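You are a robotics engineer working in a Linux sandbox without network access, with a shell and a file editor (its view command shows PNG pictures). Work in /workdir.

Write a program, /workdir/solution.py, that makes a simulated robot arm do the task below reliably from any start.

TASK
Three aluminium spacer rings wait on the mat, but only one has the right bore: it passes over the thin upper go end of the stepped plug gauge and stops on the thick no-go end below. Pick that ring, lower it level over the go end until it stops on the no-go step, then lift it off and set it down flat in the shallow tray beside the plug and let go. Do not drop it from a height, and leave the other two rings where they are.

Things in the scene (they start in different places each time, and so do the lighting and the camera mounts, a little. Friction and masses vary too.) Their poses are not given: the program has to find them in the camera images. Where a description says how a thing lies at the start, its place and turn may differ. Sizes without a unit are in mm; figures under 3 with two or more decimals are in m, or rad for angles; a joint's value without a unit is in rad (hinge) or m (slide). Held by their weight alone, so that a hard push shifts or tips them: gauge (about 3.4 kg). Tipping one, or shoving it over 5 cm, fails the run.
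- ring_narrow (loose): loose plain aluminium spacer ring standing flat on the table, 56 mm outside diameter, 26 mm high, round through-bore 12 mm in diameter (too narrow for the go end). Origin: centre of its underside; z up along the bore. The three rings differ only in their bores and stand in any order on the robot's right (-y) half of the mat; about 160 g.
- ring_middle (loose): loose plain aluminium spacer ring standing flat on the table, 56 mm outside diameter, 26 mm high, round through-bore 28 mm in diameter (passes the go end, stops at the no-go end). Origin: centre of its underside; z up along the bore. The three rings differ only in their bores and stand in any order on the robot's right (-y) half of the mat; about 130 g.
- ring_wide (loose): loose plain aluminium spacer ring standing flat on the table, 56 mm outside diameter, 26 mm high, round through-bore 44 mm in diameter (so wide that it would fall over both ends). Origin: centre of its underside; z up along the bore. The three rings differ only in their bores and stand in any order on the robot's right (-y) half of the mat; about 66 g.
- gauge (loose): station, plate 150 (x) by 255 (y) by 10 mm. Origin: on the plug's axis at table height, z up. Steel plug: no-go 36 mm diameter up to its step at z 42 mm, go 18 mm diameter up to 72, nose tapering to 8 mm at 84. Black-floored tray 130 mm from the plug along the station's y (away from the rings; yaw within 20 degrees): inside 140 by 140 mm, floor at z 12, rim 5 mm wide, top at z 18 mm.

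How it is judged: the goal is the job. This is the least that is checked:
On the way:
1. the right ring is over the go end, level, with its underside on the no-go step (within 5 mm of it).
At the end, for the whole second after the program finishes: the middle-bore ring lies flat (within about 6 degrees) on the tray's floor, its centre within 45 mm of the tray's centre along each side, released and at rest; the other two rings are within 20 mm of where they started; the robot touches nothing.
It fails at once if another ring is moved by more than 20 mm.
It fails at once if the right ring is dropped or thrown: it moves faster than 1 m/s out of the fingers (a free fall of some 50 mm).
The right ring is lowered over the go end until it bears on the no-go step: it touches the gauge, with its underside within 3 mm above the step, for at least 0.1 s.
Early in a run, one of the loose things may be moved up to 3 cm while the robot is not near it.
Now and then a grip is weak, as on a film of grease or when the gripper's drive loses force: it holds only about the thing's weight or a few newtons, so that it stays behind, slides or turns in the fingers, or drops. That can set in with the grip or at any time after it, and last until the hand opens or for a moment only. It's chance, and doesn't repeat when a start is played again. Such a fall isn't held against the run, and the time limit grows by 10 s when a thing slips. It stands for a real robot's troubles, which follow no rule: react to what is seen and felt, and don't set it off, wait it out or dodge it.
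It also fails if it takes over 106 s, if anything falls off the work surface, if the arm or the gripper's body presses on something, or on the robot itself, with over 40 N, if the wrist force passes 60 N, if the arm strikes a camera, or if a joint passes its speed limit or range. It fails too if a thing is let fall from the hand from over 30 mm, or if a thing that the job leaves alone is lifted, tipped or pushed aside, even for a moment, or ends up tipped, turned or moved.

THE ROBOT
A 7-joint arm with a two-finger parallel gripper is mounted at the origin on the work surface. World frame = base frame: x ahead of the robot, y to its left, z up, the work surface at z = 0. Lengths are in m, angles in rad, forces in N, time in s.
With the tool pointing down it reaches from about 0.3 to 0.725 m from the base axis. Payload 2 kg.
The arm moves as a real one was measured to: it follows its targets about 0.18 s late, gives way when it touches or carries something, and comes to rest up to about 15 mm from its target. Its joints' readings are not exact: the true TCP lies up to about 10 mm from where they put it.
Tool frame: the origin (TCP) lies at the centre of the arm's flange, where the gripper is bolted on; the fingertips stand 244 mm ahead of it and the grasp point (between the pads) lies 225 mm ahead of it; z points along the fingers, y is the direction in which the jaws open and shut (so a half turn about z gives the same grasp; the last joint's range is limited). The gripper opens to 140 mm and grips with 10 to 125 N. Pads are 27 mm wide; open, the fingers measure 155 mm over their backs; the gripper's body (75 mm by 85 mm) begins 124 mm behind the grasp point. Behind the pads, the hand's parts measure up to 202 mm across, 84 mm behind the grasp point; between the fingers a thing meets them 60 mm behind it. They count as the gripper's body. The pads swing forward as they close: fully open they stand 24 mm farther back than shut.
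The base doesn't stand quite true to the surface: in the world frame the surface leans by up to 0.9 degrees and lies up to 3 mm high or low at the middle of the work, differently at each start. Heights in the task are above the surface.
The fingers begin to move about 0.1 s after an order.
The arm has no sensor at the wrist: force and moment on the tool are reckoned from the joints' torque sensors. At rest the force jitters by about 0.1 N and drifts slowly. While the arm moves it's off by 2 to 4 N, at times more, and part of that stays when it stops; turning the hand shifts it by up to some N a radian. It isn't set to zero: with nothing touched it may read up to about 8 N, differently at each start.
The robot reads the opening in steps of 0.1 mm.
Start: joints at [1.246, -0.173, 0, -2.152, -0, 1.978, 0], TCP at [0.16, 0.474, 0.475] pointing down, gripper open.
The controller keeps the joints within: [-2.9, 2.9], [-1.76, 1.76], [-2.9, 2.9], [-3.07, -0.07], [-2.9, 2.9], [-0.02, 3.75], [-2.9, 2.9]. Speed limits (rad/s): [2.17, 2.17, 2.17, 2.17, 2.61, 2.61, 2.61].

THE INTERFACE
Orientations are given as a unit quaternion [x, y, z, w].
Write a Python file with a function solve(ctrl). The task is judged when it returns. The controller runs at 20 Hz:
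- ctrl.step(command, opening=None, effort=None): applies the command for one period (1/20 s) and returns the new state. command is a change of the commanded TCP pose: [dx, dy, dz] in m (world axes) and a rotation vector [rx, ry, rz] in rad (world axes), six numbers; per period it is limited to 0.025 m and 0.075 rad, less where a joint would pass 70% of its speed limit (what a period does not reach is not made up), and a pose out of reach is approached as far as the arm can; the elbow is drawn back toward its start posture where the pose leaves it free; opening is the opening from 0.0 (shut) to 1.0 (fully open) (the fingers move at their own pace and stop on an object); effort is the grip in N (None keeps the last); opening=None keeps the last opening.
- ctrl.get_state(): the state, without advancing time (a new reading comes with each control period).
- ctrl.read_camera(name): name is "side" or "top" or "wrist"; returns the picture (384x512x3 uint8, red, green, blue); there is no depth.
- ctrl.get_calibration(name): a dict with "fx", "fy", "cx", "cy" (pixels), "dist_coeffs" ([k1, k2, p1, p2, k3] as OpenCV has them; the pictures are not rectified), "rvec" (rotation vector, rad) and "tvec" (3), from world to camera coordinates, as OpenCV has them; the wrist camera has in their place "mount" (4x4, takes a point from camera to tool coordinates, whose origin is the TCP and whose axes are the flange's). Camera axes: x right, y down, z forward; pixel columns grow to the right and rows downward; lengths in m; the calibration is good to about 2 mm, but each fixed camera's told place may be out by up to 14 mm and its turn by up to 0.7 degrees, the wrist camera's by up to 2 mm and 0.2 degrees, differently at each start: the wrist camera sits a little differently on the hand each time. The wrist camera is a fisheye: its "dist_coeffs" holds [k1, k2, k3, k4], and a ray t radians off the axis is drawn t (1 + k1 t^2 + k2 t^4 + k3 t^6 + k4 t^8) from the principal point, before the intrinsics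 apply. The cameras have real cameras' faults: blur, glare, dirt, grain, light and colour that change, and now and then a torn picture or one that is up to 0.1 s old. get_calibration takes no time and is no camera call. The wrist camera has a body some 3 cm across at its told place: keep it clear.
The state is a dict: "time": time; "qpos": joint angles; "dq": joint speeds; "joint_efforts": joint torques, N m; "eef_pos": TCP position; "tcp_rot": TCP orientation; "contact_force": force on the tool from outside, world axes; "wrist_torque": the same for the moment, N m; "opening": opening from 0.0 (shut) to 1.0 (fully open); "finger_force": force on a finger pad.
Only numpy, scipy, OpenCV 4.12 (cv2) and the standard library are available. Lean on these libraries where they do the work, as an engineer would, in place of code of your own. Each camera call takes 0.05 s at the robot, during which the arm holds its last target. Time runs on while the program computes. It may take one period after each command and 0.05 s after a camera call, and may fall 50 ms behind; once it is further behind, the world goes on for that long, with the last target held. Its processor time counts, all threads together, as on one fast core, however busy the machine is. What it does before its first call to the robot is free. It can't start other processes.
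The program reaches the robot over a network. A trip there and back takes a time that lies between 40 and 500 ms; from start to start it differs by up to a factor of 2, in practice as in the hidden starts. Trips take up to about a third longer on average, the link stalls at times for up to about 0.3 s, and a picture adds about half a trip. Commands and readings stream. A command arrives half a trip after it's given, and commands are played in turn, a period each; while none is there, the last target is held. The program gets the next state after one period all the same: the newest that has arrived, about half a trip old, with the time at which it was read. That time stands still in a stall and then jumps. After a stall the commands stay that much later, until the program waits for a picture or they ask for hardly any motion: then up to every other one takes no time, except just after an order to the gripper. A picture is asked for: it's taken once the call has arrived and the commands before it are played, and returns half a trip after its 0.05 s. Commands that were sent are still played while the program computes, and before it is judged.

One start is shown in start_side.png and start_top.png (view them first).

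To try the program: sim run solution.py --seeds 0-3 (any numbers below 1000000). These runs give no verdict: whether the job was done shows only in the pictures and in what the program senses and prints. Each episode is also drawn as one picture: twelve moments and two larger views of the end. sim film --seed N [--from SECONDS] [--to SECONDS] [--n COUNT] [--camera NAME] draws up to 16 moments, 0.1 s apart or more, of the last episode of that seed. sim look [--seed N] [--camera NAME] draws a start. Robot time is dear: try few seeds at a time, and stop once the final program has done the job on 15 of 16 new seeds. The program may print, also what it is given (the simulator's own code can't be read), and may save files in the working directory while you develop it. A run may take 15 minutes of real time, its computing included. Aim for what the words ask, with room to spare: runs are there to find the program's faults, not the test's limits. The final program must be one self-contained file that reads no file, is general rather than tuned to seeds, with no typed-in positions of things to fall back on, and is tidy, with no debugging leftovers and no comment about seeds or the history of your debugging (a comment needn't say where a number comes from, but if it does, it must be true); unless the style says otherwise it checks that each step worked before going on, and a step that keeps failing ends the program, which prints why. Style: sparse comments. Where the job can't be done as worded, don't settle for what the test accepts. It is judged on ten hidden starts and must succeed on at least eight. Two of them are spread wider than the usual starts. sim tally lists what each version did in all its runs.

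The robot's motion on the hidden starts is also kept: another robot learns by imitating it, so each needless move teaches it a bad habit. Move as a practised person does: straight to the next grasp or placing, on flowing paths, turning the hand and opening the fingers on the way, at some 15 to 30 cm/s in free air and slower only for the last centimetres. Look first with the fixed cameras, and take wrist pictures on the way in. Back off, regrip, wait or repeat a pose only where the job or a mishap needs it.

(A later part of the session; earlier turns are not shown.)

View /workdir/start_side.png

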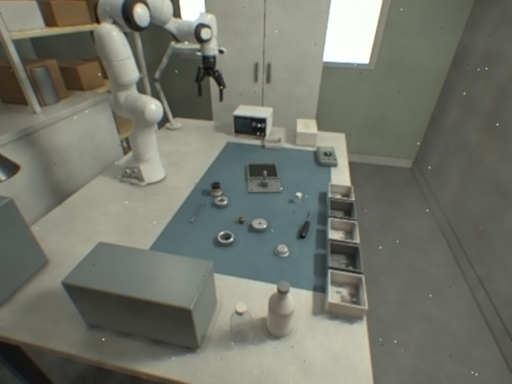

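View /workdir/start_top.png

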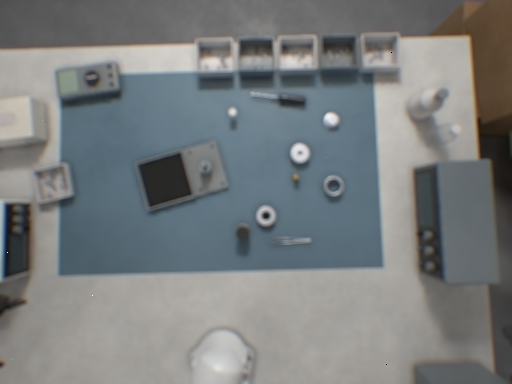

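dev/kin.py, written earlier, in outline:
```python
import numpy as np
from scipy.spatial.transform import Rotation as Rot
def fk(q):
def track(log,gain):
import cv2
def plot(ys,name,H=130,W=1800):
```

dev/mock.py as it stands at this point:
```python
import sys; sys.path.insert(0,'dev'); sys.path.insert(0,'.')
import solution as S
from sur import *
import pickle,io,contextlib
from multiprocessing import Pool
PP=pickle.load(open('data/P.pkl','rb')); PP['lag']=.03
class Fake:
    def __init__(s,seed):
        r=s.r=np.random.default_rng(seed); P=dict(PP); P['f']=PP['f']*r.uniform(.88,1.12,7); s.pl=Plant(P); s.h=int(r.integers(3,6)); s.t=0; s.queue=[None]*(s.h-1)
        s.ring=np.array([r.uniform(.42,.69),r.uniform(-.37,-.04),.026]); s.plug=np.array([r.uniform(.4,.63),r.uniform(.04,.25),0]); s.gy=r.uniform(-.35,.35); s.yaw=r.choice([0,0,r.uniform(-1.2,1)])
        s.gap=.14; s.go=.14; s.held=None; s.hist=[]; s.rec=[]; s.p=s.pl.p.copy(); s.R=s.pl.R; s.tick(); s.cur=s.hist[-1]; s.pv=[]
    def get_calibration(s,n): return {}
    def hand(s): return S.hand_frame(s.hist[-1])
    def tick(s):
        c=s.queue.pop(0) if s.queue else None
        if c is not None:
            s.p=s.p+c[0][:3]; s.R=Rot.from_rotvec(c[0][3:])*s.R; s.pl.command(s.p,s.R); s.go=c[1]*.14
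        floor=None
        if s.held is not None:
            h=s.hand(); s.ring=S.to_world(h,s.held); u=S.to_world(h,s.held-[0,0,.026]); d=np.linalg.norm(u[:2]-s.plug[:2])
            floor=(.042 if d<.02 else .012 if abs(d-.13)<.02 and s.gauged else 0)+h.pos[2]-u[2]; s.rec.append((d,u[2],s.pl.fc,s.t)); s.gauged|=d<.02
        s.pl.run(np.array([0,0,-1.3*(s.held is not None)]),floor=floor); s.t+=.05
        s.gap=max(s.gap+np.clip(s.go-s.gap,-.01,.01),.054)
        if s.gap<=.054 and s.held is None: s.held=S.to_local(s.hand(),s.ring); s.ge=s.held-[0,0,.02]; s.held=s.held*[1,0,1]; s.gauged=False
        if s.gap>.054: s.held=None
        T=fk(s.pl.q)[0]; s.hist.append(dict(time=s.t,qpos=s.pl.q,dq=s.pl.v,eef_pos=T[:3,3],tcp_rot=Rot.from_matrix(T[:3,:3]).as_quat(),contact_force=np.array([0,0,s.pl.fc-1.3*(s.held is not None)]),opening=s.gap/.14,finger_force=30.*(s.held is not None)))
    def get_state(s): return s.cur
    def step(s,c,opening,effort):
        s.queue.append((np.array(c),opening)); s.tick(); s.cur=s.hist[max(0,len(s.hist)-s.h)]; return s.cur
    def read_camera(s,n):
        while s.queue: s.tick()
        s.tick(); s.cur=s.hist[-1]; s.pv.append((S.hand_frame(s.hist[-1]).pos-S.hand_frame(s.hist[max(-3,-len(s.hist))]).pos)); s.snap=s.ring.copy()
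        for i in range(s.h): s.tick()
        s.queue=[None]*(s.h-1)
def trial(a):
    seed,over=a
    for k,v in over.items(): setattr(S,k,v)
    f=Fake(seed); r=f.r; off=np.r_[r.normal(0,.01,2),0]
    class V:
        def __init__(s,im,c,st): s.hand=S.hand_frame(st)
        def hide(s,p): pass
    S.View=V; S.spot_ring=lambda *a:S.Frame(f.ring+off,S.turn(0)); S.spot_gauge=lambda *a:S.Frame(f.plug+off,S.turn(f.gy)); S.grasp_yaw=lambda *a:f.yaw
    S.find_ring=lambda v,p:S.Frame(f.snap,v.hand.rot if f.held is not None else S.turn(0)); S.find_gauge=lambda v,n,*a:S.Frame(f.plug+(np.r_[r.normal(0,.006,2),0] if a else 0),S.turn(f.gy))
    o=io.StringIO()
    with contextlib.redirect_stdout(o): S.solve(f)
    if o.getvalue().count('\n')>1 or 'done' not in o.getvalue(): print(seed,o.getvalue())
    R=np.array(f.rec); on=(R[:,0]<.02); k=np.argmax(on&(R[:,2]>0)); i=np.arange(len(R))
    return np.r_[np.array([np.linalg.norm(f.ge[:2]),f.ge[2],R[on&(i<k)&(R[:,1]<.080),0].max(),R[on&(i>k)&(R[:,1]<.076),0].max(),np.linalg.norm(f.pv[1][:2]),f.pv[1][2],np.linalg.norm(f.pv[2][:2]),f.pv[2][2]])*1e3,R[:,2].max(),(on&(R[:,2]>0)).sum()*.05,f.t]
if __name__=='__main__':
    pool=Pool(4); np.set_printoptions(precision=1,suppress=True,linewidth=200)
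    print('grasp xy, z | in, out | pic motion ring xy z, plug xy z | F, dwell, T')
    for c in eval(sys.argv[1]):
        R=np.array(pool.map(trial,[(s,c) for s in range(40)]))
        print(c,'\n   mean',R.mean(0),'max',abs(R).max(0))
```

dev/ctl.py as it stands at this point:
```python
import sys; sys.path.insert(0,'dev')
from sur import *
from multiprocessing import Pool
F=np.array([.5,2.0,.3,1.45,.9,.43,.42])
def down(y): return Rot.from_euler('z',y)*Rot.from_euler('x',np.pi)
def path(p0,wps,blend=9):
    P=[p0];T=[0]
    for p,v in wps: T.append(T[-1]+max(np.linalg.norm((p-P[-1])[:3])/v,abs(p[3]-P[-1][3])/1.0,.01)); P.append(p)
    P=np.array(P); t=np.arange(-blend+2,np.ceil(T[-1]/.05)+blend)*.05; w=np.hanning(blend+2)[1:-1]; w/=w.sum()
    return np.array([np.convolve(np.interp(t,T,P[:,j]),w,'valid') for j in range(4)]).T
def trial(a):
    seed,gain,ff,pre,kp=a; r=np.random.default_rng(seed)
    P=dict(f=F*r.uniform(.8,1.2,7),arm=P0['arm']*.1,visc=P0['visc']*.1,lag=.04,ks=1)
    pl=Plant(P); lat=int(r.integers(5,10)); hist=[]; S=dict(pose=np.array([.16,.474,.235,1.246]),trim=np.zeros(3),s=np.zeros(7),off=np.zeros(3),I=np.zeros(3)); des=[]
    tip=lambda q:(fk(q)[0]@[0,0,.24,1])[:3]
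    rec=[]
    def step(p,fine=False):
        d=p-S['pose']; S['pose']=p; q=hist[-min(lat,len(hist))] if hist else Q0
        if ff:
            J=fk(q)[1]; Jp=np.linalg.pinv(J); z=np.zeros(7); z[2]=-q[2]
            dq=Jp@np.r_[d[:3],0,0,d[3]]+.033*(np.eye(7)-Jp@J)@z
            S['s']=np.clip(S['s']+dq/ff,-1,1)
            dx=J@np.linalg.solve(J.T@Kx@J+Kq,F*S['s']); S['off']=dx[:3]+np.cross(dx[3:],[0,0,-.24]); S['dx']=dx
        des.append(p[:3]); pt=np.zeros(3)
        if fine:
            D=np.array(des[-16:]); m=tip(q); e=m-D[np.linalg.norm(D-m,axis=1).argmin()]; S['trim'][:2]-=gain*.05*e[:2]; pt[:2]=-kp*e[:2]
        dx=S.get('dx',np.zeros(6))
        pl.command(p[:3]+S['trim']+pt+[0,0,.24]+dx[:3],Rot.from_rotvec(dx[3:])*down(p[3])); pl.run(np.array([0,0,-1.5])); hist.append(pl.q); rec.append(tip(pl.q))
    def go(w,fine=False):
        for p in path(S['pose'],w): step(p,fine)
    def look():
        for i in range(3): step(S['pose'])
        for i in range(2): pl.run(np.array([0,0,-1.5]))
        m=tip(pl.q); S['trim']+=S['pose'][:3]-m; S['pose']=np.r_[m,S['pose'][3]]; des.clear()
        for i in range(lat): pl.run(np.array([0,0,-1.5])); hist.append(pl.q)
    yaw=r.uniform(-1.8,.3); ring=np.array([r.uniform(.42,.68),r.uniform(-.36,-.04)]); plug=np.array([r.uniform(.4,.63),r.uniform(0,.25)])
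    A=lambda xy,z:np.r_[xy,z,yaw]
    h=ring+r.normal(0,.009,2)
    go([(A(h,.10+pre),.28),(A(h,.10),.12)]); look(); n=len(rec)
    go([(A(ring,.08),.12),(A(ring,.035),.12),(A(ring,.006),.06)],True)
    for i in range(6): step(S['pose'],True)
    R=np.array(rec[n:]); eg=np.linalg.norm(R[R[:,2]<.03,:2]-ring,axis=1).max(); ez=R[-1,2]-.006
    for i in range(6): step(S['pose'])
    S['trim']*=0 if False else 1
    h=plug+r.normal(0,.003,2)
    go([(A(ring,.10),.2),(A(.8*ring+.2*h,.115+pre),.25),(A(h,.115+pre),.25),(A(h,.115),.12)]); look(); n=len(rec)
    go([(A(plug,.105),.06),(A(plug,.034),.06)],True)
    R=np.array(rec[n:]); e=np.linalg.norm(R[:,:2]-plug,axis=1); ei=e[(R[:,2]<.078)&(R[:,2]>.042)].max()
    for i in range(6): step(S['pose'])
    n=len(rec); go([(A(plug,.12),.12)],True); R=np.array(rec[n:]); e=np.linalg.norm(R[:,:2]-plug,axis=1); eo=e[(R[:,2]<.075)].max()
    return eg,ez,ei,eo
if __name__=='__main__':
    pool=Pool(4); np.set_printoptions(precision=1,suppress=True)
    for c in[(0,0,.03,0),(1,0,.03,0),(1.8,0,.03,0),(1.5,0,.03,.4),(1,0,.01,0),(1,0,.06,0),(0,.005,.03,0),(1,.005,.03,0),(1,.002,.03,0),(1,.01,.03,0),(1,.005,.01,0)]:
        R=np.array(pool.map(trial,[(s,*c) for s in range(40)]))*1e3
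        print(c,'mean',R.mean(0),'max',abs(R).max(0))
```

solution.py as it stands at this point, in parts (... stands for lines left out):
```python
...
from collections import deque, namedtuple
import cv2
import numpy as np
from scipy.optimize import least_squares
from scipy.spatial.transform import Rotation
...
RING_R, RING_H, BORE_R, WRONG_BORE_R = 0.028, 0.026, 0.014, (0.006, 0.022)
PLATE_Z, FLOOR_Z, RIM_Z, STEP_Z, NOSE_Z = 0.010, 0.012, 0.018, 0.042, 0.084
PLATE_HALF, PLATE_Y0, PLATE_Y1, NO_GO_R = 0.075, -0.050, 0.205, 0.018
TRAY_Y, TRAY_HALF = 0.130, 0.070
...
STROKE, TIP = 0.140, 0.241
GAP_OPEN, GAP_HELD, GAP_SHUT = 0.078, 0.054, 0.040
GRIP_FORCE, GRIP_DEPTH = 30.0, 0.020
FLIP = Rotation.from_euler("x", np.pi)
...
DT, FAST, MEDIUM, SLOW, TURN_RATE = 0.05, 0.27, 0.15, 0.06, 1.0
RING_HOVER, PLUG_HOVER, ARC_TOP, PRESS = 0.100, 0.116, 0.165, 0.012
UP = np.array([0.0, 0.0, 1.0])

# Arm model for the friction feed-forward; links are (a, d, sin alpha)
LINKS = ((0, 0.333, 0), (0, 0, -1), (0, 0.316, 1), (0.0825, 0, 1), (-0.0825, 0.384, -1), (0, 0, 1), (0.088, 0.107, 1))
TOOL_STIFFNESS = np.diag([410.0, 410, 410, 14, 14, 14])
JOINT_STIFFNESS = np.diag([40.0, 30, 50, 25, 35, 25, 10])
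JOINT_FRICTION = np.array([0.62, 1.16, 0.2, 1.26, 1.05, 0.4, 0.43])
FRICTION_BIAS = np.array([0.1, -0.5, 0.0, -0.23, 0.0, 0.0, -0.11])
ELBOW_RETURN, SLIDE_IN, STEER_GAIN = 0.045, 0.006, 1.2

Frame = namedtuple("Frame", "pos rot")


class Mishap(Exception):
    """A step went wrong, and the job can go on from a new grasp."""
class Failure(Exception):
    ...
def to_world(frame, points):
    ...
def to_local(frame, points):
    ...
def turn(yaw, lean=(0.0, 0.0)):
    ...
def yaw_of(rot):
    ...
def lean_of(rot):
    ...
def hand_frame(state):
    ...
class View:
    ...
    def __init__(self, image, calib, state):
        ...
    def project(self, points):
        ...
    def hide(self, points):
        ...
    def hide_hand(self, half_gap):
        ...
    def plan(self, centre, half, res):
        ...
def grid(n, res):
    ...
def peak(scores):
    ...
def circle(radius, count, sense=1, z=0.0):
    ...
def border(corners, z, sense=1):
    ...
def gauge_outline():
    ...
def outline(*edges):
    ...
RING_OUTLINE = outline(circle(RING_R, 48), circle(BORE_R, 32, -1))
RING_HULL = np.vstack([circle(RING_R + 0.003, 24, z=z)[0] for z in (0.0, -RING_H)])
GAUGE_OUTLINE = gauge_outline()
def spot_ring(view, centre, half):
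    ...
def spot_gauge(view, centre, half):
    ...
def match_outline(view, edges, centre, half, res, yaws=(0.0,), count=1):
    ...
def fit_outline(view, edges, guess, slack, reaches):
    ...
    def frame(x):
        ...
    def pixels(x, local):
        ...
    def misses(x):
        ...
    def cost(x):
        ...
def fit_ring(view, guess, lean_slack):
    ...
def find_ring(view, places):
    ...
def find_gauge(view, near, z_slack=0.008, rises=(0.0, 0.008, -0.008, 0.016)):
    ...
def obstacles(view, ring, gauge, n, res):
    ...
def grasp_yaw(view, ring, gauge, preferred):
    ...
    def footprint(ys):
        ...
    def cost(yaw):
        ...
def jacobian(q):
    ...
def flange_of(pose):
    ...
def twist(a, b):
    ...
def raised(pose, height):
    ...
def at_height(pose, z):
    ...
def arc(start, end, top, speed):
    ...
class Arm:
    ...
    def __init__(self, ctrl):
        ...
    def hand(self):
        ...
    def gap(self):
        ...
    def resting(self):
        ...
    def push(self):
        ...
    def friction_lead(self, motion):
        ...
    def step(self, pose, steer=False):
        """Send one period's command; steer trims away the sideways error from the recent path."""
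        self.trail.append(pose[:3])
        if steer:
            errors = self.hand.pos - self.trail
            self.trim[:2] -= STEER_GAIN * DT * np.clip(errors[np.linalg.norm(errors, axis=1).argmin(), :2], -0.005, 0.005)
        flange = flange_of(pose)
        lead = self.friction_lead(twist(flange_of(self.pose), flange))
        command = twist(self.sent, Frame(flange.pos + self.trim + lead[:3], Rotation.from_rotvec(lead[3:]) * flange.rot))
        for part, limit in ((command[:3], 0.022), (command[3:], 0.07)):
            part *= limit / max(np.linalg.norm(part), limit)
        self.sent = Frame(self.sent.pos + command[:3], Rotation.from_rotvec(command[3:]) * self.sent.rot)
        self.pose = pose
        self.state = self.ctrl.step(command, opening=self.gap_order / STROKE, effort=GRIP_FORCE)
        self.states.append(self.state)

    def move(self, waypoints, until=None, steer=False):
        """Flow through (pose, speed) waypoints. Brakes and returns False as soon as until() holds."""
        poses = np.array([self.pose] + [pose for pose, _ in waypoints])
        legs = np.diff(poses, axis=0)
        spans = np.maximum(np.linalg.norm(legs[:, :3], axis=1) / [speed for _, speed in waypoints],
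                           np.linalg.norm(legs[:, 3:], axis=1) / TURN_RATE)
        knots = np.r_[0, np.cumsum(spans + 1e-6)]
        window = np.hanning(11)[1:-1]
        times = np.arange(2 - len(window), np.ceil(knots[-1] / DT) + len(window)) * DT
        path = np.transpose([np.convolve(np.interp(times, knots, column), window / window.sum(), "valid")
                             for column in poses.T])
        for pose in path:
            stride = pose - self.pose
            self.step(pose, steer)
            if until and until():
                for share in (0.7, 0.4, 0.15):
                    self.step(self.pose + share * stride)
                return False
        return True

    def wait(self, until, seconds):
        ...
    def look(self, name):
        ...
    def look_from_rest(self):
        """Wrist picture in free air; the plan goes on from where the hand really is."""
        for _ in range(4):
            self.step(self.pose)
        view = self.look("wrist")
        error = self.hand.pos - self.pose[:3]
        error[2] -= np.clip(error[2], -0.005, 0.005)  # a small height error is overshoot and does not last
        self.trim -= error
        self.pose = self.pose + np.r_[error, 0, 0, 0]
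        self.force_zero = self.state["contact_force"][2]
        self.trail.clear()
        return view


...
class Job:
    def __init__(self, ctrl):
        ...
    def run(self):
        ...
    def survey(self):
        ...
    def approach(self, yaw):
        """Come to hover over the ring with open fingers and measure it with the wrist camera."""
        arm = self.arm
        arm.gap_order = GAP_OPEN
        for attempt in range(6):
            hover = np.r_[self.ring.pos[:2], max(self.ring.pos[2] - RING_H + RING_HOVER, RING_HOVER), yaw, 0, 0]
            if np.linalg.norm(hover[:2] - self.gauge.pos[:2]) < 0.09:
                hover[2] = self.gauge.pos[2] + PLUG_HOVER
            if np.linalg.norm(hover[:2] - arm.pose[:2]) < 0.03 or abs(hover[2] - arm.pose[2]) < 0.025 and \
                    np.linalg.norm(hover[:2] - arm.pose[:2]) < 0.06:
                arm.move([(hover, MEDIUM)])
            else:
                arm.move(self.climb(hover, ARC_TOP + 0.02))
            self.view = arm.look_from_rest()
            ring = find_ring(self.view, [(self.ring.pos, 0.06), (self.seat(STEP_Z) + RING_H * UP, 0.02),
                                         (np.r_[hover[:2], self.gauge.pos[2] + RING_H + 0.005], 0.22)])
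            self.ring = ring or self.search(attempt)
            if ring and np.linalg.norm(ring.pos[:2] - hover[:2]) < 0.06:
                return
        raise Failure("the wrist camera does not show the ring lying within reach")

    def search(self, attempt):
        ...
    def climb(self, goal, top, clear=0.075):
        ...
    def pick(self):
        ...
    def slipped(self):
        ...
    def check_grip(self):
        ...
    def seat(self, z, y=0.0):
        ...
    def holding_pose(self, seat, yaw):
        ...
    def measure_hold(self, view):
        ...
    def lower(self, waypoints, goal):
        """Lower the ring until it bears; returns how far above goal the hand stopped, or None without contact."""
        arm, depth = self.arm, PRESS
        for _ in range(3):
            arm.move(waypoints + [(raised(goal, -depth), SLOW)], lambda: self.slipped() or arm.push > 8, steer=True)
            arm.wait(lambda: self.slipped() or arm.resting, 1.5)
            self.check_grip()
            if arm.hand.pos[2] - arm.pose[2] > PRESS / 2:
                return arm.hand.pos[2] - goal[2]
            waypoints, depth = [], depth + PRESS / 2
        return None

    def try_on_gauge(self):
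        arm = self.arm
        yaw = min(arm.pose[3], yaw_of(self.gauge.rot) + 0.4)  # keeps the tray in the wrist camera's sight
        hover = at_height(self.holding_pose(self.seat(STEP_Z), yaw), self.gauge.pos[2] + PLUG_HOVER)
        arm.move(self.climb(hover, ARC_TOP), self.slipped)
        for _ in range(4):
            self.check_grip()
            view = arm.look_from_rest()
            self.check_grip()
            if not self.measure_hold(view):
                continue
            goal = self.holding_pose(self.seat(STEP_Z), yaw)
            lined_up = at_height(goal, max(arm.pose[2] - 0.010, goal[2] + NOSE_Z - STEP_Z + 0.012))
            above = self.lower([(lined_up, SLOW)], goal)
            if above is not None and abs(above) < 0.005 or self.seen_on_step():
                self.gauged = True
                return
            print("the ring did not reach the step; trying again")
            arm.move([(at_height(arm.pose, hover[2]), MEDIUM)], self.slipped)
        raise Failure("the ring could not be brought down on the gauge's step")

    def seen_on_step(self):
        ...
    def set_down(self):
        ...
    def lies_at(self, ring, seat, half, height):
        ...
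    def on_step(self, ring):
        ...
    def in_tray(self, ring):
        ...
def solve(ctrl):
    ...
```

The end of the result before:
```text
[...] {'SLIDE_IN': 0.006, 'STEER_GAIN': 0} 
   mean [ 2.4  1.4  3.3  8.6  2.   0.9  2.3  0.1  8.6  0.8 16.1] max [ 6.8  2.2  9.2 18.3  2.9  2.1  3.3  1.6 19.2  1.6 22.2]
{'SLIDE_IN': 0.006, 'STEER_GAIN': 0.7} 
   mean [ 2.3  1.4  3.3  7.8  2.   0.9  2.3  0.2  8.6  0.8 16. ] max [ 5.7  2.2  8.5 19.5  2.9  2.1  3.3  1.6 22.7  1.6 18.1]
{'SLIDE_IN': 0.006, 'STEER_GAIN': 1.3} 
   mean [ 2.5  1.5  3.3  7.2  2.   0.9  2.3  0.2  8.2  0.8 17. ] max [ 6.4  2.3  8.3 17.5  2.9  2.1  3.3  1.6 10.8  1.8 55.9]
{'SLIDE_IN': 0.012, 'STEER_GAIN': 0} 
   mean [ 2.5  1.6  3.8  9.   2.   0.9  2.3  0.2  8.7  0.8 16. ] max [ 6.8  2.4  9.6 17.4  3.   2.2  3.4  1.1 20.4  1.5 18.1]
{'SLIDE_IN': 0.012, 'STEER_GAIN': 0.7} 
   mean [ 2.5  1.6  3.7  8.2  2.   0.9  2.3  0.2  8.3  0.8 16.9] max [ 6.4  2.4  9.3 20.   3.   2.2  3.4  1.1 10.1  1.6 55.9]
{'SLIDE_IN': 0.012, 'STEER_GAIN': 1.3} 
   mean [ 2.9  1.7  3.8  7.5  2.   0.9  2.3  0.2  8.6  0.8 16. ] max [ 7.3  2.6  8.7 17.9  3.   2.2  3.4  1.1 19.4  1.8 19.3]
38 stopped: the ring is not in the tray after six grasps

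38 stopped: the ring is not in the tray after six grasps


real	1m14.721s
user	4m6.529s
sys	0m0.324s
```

```bash
cd /workdir; cat > dev/mock1.py <<'E'
import sys; sys.path.insert(0,'dev')
import mock; from mock import *
from kin import plot
keep=[]
class F2(Fake):
    def __init__(s,seed): super().__init__(seed); keep.append(s)
mock.Fake=F2
ys=[]
for seed in eval(sys.argv[1]):
    print(seed,trial((seed,{})).round(1)); f=keep[-1]; H=np.array([S.hand_frame(h).pos for h in f.hist]); print(f.plug,f.yaw)
    k=np.argmax(np.linalg.norm(H[:,:2]-f.plug[:2],axis=1)<.03); H=H[k-10:k+110]
    ys+=[[np.clip(H[:,j]-f.plug[j]+(S.turn(f.yaw).apply(f.ge*[1,0,0]))[j],-.012,.012) for j in range(2)]+[(H[:,2]-.085)/5]]
plot(ys,'/tmp/a.png',H=200,W=1200)
E
python3 dev/mock1.py "range(7)"
```

View /tmp/a.png

```text
0 [ 1.   1.4  2.4  6.3  2.1  0.7  2.  -0.1  7.6  0.8 15.3]
[0.58764632 0.04057509 0.        ] -1.1261117343279783
1 [ 1.8  1.5  8.2  8.7  2.5  1.2  2.8  0.6  7.7  0.6 16.3]
[0.57330801 0.1530101  0.        ] 0.0
2 [ 1.1  1.6  7.2  9.7  1.5  0.2  2.2  0.8  7.7  0.8 16. ]
[0.5293211  0.07151308 0.        ] 0.0
3 [ 2.7  2.1  1.5  7.2  2.2  1.6  2.3 -0.3  8.3  0.8 16.3]
[0.48998248 0.14851544 0.        ] 0.0
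4 [ 1.9  1.8  3.9  6.4  2.4  1.3  2.5 -0.1  7.6  0.8 16.1]
[0.60750947 0.14020224 0.        ] 0.0
5 [ 2.9  0.2  2.6  4.6  1.3  0.6  1.6  0.9  8.7  0.7 13.9]
[0.5500449  0.08924714 0.        ] 0.0
6 [ 1.2  1.4  5.8 11.2  2.6  1.5  2.2 -1.6  8.8  1.5 22.2]
[0.41189772 0.21854018 0.        ] 0.0
```

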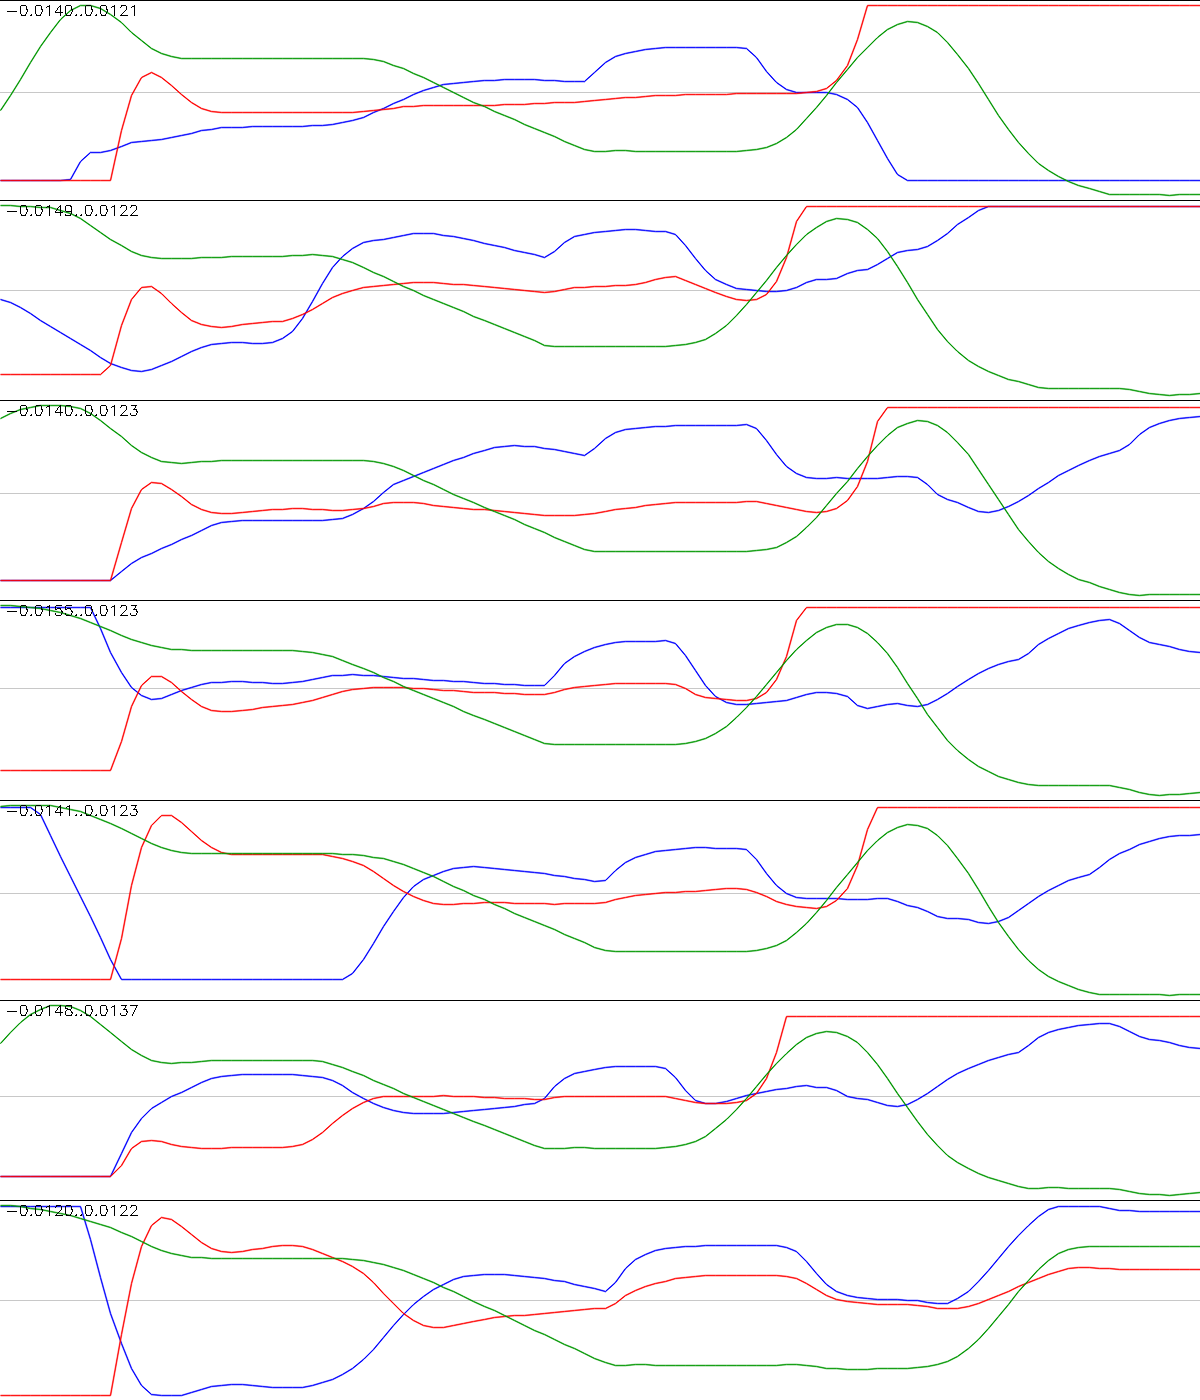

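```bash
cd /workdir; python3 - <<'E'
s=open('solution.py').read()
def rep(a,b):
    global s
    assert s.count(a)==1,(s.count(a),a); s=s.replace(a,b)
rep("""        error[2] -= np.clip(error[2], -0.005, 0.005)  # a small height error is overshoot and does not last
""","""        error -= np.clip(error, -STICTION, STICTION)
""")
rep("ELBOW_RETURN, SLIDE_IN, STEER_GAIN = 0.045, 0.006, 1.2","ELBOW_RETURN, SLIDE_IN, STEER_GAIN, STICTION, BRAKING = 0.045, 0.004, 1.0, 0.007, 0.4")
rep("""        spans = np.maximum(np.linalg.norm(legs[:, :3], axis=1) / [speed for _, speed in waypoints],
                           np.linalg.norm(legs[:, 3:], axis=1) / TURN_RATE)
""","""        lengths = np.linalg.norm(legs[:, :3], axis=1)
        to_go = np.cumsum(lengths[::-1])[::-1] - lengths / 2
        speeds = np.minimum([speed for _, speed in waypoints], np.sqrt(2 * BRAKING * to_go + SLOW ** 2))
        spans = np.maximum(lengths / speeds, np.linalg.norm(legs[:, 3:], axis=1) / TURN_RATE)
""")
open('solution.py','w').write(s)
s=open('dev/mock.py').read()
s=s.replace("R[on&(i>k)&(R[:,1]<.076),0]","R[on&(i>k)&(R[:,1]<.076)&(R[:,1]>.05),0]")
s=s.replace("s.pl.run(np.array([0,0,-1.3*(s.held is not None)]),floor=floor)","""ext=np.array([0,0,-1.3*(s.held is not None)])
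        if floor is not None and s.pl.fc>0: ext[:2]=np.clip(-600*(h.pos-s.anchor)[:2],-.4*s.pl.fc,.4*s.pl.fc)
        else: s.anchor=s.hand().pos if s.hist else 0
        s.pl.run(ext,floor=floor)""")
open('dev/mock.py','w').write(s)
E
export OMP_NUM_THREADS=1 OPENBLAS_NUM_THREADS=1; time python3 dev/mock.py "[dict(STICTION=a,BRAKING=b,STEER_GAIN=g) for a in(0,.01) for b in(.15,.3,5) for g in(0,1)]"
```

```text
grasp xy, z | in, out | pic motion ring xy z, plug xy z | F, dwell, T
{'STICTION': 0, 'BRAKING': 0.15, 'STEER_GAIN': 0} 
   mean [ 1.3 -0.4  1.6  2.4  0.4  0.1  0.4  0.1  7.8  0.8 17.3] max [ 3.8  1.9  7.3  9.1  0.6  0.5  0.7  0.4  8.7  0.9 19.3]
{'STICTION': 0, 'BRAKING': 0.15, 'STEER_GAIN': 1} 
   mean [ 1.3 -0.4  1.4  1.7  0.4  0.1  0.4  0.1  7.8  0.8 17.3] max [ 3.3  1.9  6.7  3.   0.6  0.5  0.7  0.4 10.   0.9 20.3]
{'STICTION': 0, 'BRAKING': 0.3, 'STEER_GAIN': 0} 
   mean [ 2.  -0.9  2.1  3.4  0.6  0.3  0.6  0.1  7.8  0.8 16.6] max [ 5.4  4.8  8.8 19.2  0.9  0.8  1.1  0.5 11.6  2.  21.5]
{'STICTION': 0, 'BRAKING': 0.3, 'STEER_GAIN': 1} 
   mean [ 1.6 -0.7  1.8  1.7  0.6  0.3  0.6  0.1  7.7  0.8 16.7] max [ 3.8  4.8  7.3  4.   0.9  0.8  1.3  0.5 11.2  2.  22.2]
{'STICTION': 0, 'BRAKING': 5, 'STEER_GAIN': 0} 
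   mean [ 2.5 -2.5  3.1  3.9  2.   0.9  2.3  0.2  7.5  0.8 15.9] max [ 8.2  5.9  9.2  8.9  3.1  2.3  3.2  1.5  8.7  0.9 18.1]
{'STICTION': 0, 'BRAKING': 5, 'STEER_GAIN': 1} 
   mean [ 2.1 -2.4  2.6  2.4  2.   0.9  2.3  0.1  7.8  0.8 16. ] max [ 5.   5.6  7.2 17.3  3.1  2.3  3.2  1.5 16.1  0.9 18.4]
0 stopped: the ring does not come to bear on the tray's floor

multiprocessing.pool.RemoteTraceback: 
"""
Traceback (most recent call last):
  File "/workdir/dev/mock.py", line 51, in trial
    return np.r_[np.array([np.linalg.norm(f.ge[:2]),f.ge[2],R[on&(i<k)&(R[:,1]<.080),0].max(),R[on&(i>k)&(R[:,1]<.076)&(R[:,1]>.05),0].max(),np.linalg.norm(f.pv[1][:2]),f.pv[1][2],np.linalg.norm(f.pv[2][:2]),f.pv[2][2]])*1e3,R[:,2].max(),(on&(R[:,2]>0)).sum()*.05,f.t]
                                                                                              ~~~~~~~~~~~~~~~~~~~~~~~~~~~~~~~~~~~~~~~~~~~~^^
ValueError: zero-size array to reduction operation maximum which has no identity
"""

The above exception was the direct cause of the following exception:

Traceback (most recent call last):
  File "/workdir/dev/mock.py", line 56, in <module>
    R=np.array(pool.map(trial,[(s,c) for s in range(40)]))
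               ~~~~~~~~^^^^^^^^^^^^^^^^^^^^^^^^^^^^^^^^^^
ValueError: zero-size array to reduction operation maximum which has no identity

real	1m5.395s
user	3m47.839s
sys	0m0.157s
```

```bash
cd /workdir; sed -i 's/&(R\[:,1\]>.05),0\].max()/\&(R[:,1]>.05),0].max(initial=0)/' dev/mock.py; export OMP_NUM_THREADS=1 OPENBLAS_NUM_THREADS=1; python3 - <<'E'
import sys; sys.path.insert(0,'dev')
import mock; from mock import *
from kin import plot
keep=[]
class F2(Fake):
    def __init__(s,seed): super().__init__(seed); keep.append(s)
mock.Fake=F2
print(trial((0,dict(STICTION=.01,BRAKING=.15,STEER_GAIN=0)))); f=keep[-1]; H=np.array([S.hand_frame(h).pos for h in f.hist])
plot([[H[:,0]-f.plug[0]],[H[:,1]-f.plug[1]],[H[:,2]],[np.array([h['contact_force'][2] for h in f.hist])]],'/tmp/a.png',H=200,W=1400)
E
python3 dev/mock.py "[dict(STICTION=a,BRAKING=b,STEER_GAIN=g) for a in(.003,.01) for b in(.15,.25) for g in(0,1)]"
```

View /tmp/a.png

```text
0 stopped: the ring does not come to bear on the tray's floor

[ 0.91644464  1.49009519  2.06333007  0.          0.38516228 -0.08899852
  0.25452967  0.06026701 10.22051163  1.9        13.85      ]
grasp xy, z | in, out | pic motion ring xy z, plug xy z | F, dwell, T
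{'STICTION': 0.003, 'BRAKING': 0.15, 'STEER_GAIN': 0} 
   mean [ 0.8  1.3  1.8  2.1  0.4  0.1  0.4  0.1  8.6  1.1 19.4] max [ 1.6  1.9  3.9  5.6  0.6  0.5  0.7  0.4 16.   2.  56.3]
{'STICTION': 0.003, 'BRAKING': 0.15, 'STEER_GAIN': 1} 
   mean [ 1.2  1.3  1.6  2.3  0.4  0.1  0.4  0.1  8.8  1.1 19.9] max [ 3.3  1.9  6.5  7.7  0.6  0.5  0.7  0.4 15.8  2.1 56.8]
{'STICTION': 0.003, 'BRAKING': 0.25, 'STEER_GAIN': 0} 
   mean [ 0.8  1.3  2.   2.4  0.5  0.2  0.6  0.1  8.3  1.  17.5] max [ 1.9  2.   5.2  6.1  0.9  0.6  1.3  0.5  9.9  1.9 22.2]
{'STICTION': 0.003, 'BRAKING': 0.25, 'STEER_GAIN': 1} 
   mean [ 1.5  1.3  1.8  2.4  0.5  0.2  0.6  0.1  8.4  1.  18.3] max [ 3.6  2.   7.3  6.8  0.9  0.6  1.3  0.5 14.5  2.1 55.1]
{'STICTION': 0.01, 'BRAKING': 0.15, 'STEER_GAIN': 0} 
   mean [ 0.8  1.3  1.8  1.7  0.4  0.1  0.4  0.1  9.6  1.3 20. ] max [ 1.6  1.9  3.1  3.1  0.6  0.5  0.7  0.4 20.2  2.  23.8]
{'STICTION': 0.01, 'BRAKING': 0.15, 'STEER_GAIN': 1} 
   mean [ 1.1  1.3  1.6  2.9  0.4  0.1  0.4  0.1  9.1  1.2 21.7] max [ 3.3  1.9  4.7  7.9  0.6  0.5  0.7  0.4 19.1  2.  58.3]
{'STICTION': 0.01, 'BRAKING': 0.25, 'STEER_GAIN': 0} 
   mean [ 0.8  1.3  2.   2.6  0.5  0.2  0.6  0.1  9.5  1.3 20.2] max [ 1.6  1.8  5.4 18.2  0.9  0.6  1.3  0.5 20.2  2.  55. ]
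{'STICTION': 0.01, 'BRAKING': 0.25, 'STEER_GAIN': 1} 
   mean [ 1.1  1.3  1.8  2.7  0.5  0.2  0.6  0.1  9.2  1.3 21.7] max [ 3.6  1.8  5.   8.1  0.9  0.6  1.3  0.5 21.6  2.  56.6]
17 stopped: the ring does not come to bear on the tray's floor

17 stopped: the ring does not come to bear on the tray's floor

21 stopped: the ring does not come to bear on the tray's floor

0 stopped: the ring is not in the tray after six grasps

21 stopped: the ring does not come to bear on the tray's floor

0 stopped: the ring is not in the tray after six grasps

11 stopped: the ring is not in the tray after six grasps

0 stopped: the ring does not come to bear on the tray's floor

10 stopped: the ring is not in the tray after six grasps

11 stopped: the ring is not in the tray after six grasps

8 stopped: the ring is not in the tray after six grasps

17 stopped: the ring does not come to bear on the tray's floor

0 stopped: the ring does not come to bear on the tray's floor

11 stopped: the ring is not in the tray after six grasps

20 stopped: the ring is not in the tray after six grasps

21 stopped: the ring does not come to bear on the tray's floor

8 stopped: the ring is not in the tray after six grasps

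36 stopped: the ring does not come to bear on the tray's floor

11 stopped: the ring is not in the tray after six grasps

21 stopped: the ring does not come to bear on the tray's floor
```

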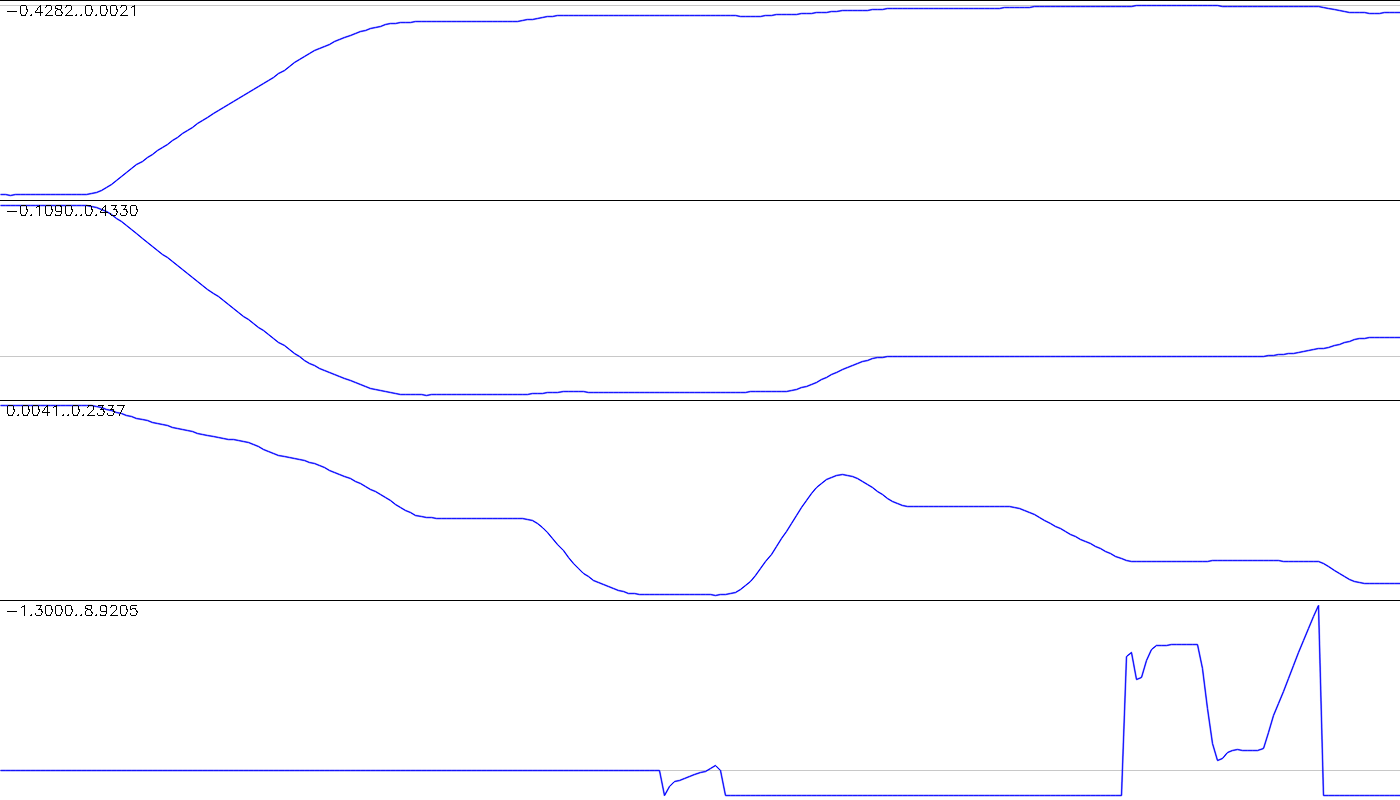

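```bash
cd /workdir; python3 - <<'E'
s=open('solution.py').read()
def rep(a,b):
    global s
    assert s.count(a)==1,(s.count(a),a); s=s.replace(a,b)
rep("""            errors = self.hand.pos - self.trail
            self.trim[:2] -= STEER_GAIN * DT * np.clip(errors[np.linalg.norm(errors, axis=1).argmin(), :2], -0.005, 0.005)
""","""            nearest = min(self.trail, key=lambda point: np.linalg.norm(point - hand))
            if np.linalg.norm(nearest[:2] - pose[:2]) < 0.001:
                self.trim[:2] -= STEER_GAIN * DT * np.clip(hand[:2] - pose[:2], -0.005, 0.005)
""")
rep("        if steer:\n","        if steer:\n            hand = self.hand.pos\n")
rep("steer trims away the sideways error from the recent path.","steer trims away the sideways error on vertical stretches.")
rep("""        arm, depth = self.arm, PRESS
        for _ in range(3):
            arm.move(waypoints + [(raised(goal, -depth), SLOW)], lambda: self.slipped() or arm.push > 8, steer=True)
""","""        arm = self.arm
        path = waypoints + [(raised(goal, -PRESS), SLOW)]

        def stopped():
            return self.slipped() or arm.push > 8 and np.linalg.norm(arm.pose[:2] - goal[:2]) < 0.01

        for _ in range(3):
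            arm.move(path, stopped, steer=True)
""")
rep("            waypoints, depth = [], depth + PRESS / 2\n","            path = [(at_height(arm.pose, min(arm.pose[2] - PRESS / 2, goal[2] - PRESS)), SLOW)]\n")
open('solution.py','w').write(s)
s=open('dev/mock.py').read()
s=s.replace("r.uniform(.88,1.12,7)","r.uniform(.8,1.2,7)")
open('dev/mock.py','w').write(s)
E
export OMP_NUM_THREADS=1 OPENBLAS_NUM_THREADS=1;python3 dev/mock.py "[dict(STICTION=a,BRAKING=b,STEER_GAIN=g) for a in(.002,.006) for b in(.15,.22) for g in(0,.7,1.3)]"
```

```text
grasp xy, z | in, out | pic motion ring xy z, plug xy z | F, dwell, T
{'STICTION': 0.002, 'BRAKING': 0.15, 'STEER_GAIN': 0} 
   mean [ 1.   1.2  1.7  2.1  0.5  0.1  0.4  0.1  8.1  0.8 17.3] max [ 2.2  2.2  4.4  6.7  0.7  0.5  0.7  0.4  8.9  1.  19.3]
{'STICTION': 0.002, 'BRAKING': 0.15, 'STEER_GAIN': 0.7} 
   mean [ 0.9  1.2  1.5  2.   0.5  0.1  0.4  0.1  8.1  0.8 17.3] max [ 2.3  2.1  4.9  4.5  0.7  0.5  0.7  0.4  8.9  1.  19.3]
{'STICTION': 0.002, 'BRAKING': 0.15, 'STEER_GAIN': 1.3} 
   mean [ 1.   1.2  1.4  2.   0.5  0.1  0.4  0.1  8.1  0.8 17.3] max [ 2.4  2.2  5.3  4.1  0.7  0.5  0.7  0.4  8.8  0.9 19.3]
{'STICTION': 0.002, 'BRAKING': 0.22, 'STEER_GAIN': 0} 
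   mean [ 1.   1.   1.9  2.3  0.5  0.2  0.5  0.1  8.2  0.8 16.7] max [ 2.6  2.2  6.6  7.5  1.   0.6  1.1  0.5  9.4  1.  18.9]
{'STICTION': 0.002, 'BRAKING': 0.22, 'STEER_GAIN': 0.7} 
   mean [ 1.   1.   1.6  2.1  0.5  0.2  0.5  0.1  8.1  0.8 16.7] max [ 2.6  2.1  6.9  4.5  1.   0.6  1.1  0.5  9.1  0.9 18.9]
{'STICTION': 0.002, 'BRAKING': 0.22, 'STEER_GAIN': 1.3} 
   mean [ 1.1  1.   1.5  2.   0.5  0.2  0.5  0.1  8.1  0.8 16.7] max [ 2.8  2.1  7.1  4.3  1.   0.6  1.   0.5  9.1  0.9 18.9]
{'STICTION': 0.006, 'BRAKING': 0.15, 'STEER_GAIN': 0} 
   mean [ 1.   1.4  1.9  2.1  0.5  0.1  0.4  0.1  8.5  0.8 17.3] max [ 2.1  2.2  3.4  3.2  0.7  0.5  0.7  0.4  9.6  1.  19.3]
{'STICTION': 0.006, 'BRAKING': 0.15, 'STEER_GAIN': 0.7} 
   mean [ 0.8  1.4  1.4  2.   0.5  0.1  0.4  0.1  8.5  0.8 17.3] max [ 1.8  2.2  2.4  3.6  0.7  0.5  0.7  0.4  9.4  1.  19.3]
{'STICTION': 0.006, 'BRAKING': 0.15, 'STEER_GAIN': 1.3} 
   mean [ 1.   1.4  1.3  2.2  0.5  0.1  0.4  0.1  8.5  0.8 17.3] max [ 2.3  2.2  3.4  4.3  0.7  0.5  0.7  0.4  9.3  1.  19.3]
{'STICTION': 0.006, 'BRAKING': 0.22, 'STEER_GAIN': 0} 
   mean [ 1.   1.4  1.9  2.1  0.5  0.2  0.5  0.1  8.5  0.8 16.7] max [ 1.9  2.2  3.1  3.3  1.   0.6  1.   0.5  9.6  1.  18.8]
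{'STICTION': 0.006, 'BRAKING': 0.22, 'STEER_GAIN': 0.7} 
   mean [ 0.8  1.4  1.4  2.   0.5  0.2  0.5  0.1  8.5  0.8 16.7] max [ 1.8  2.1  3.3  3.6  1.   0.6  1.   0.5  9.4  1.  18.8]
{'STICTION': 0.006, 'BRAKING': 0.22, 'STEER_GAIN': 1.3} 
   mean [ 1.   1.4  1.4  2.2  0.5  0.2  0.5  0.1  8.5  0.8 16.7] max [ 2.3  2.1  4.7  4.4  1.   0.6  1.   0.5  9.4  1.  18.8]
```

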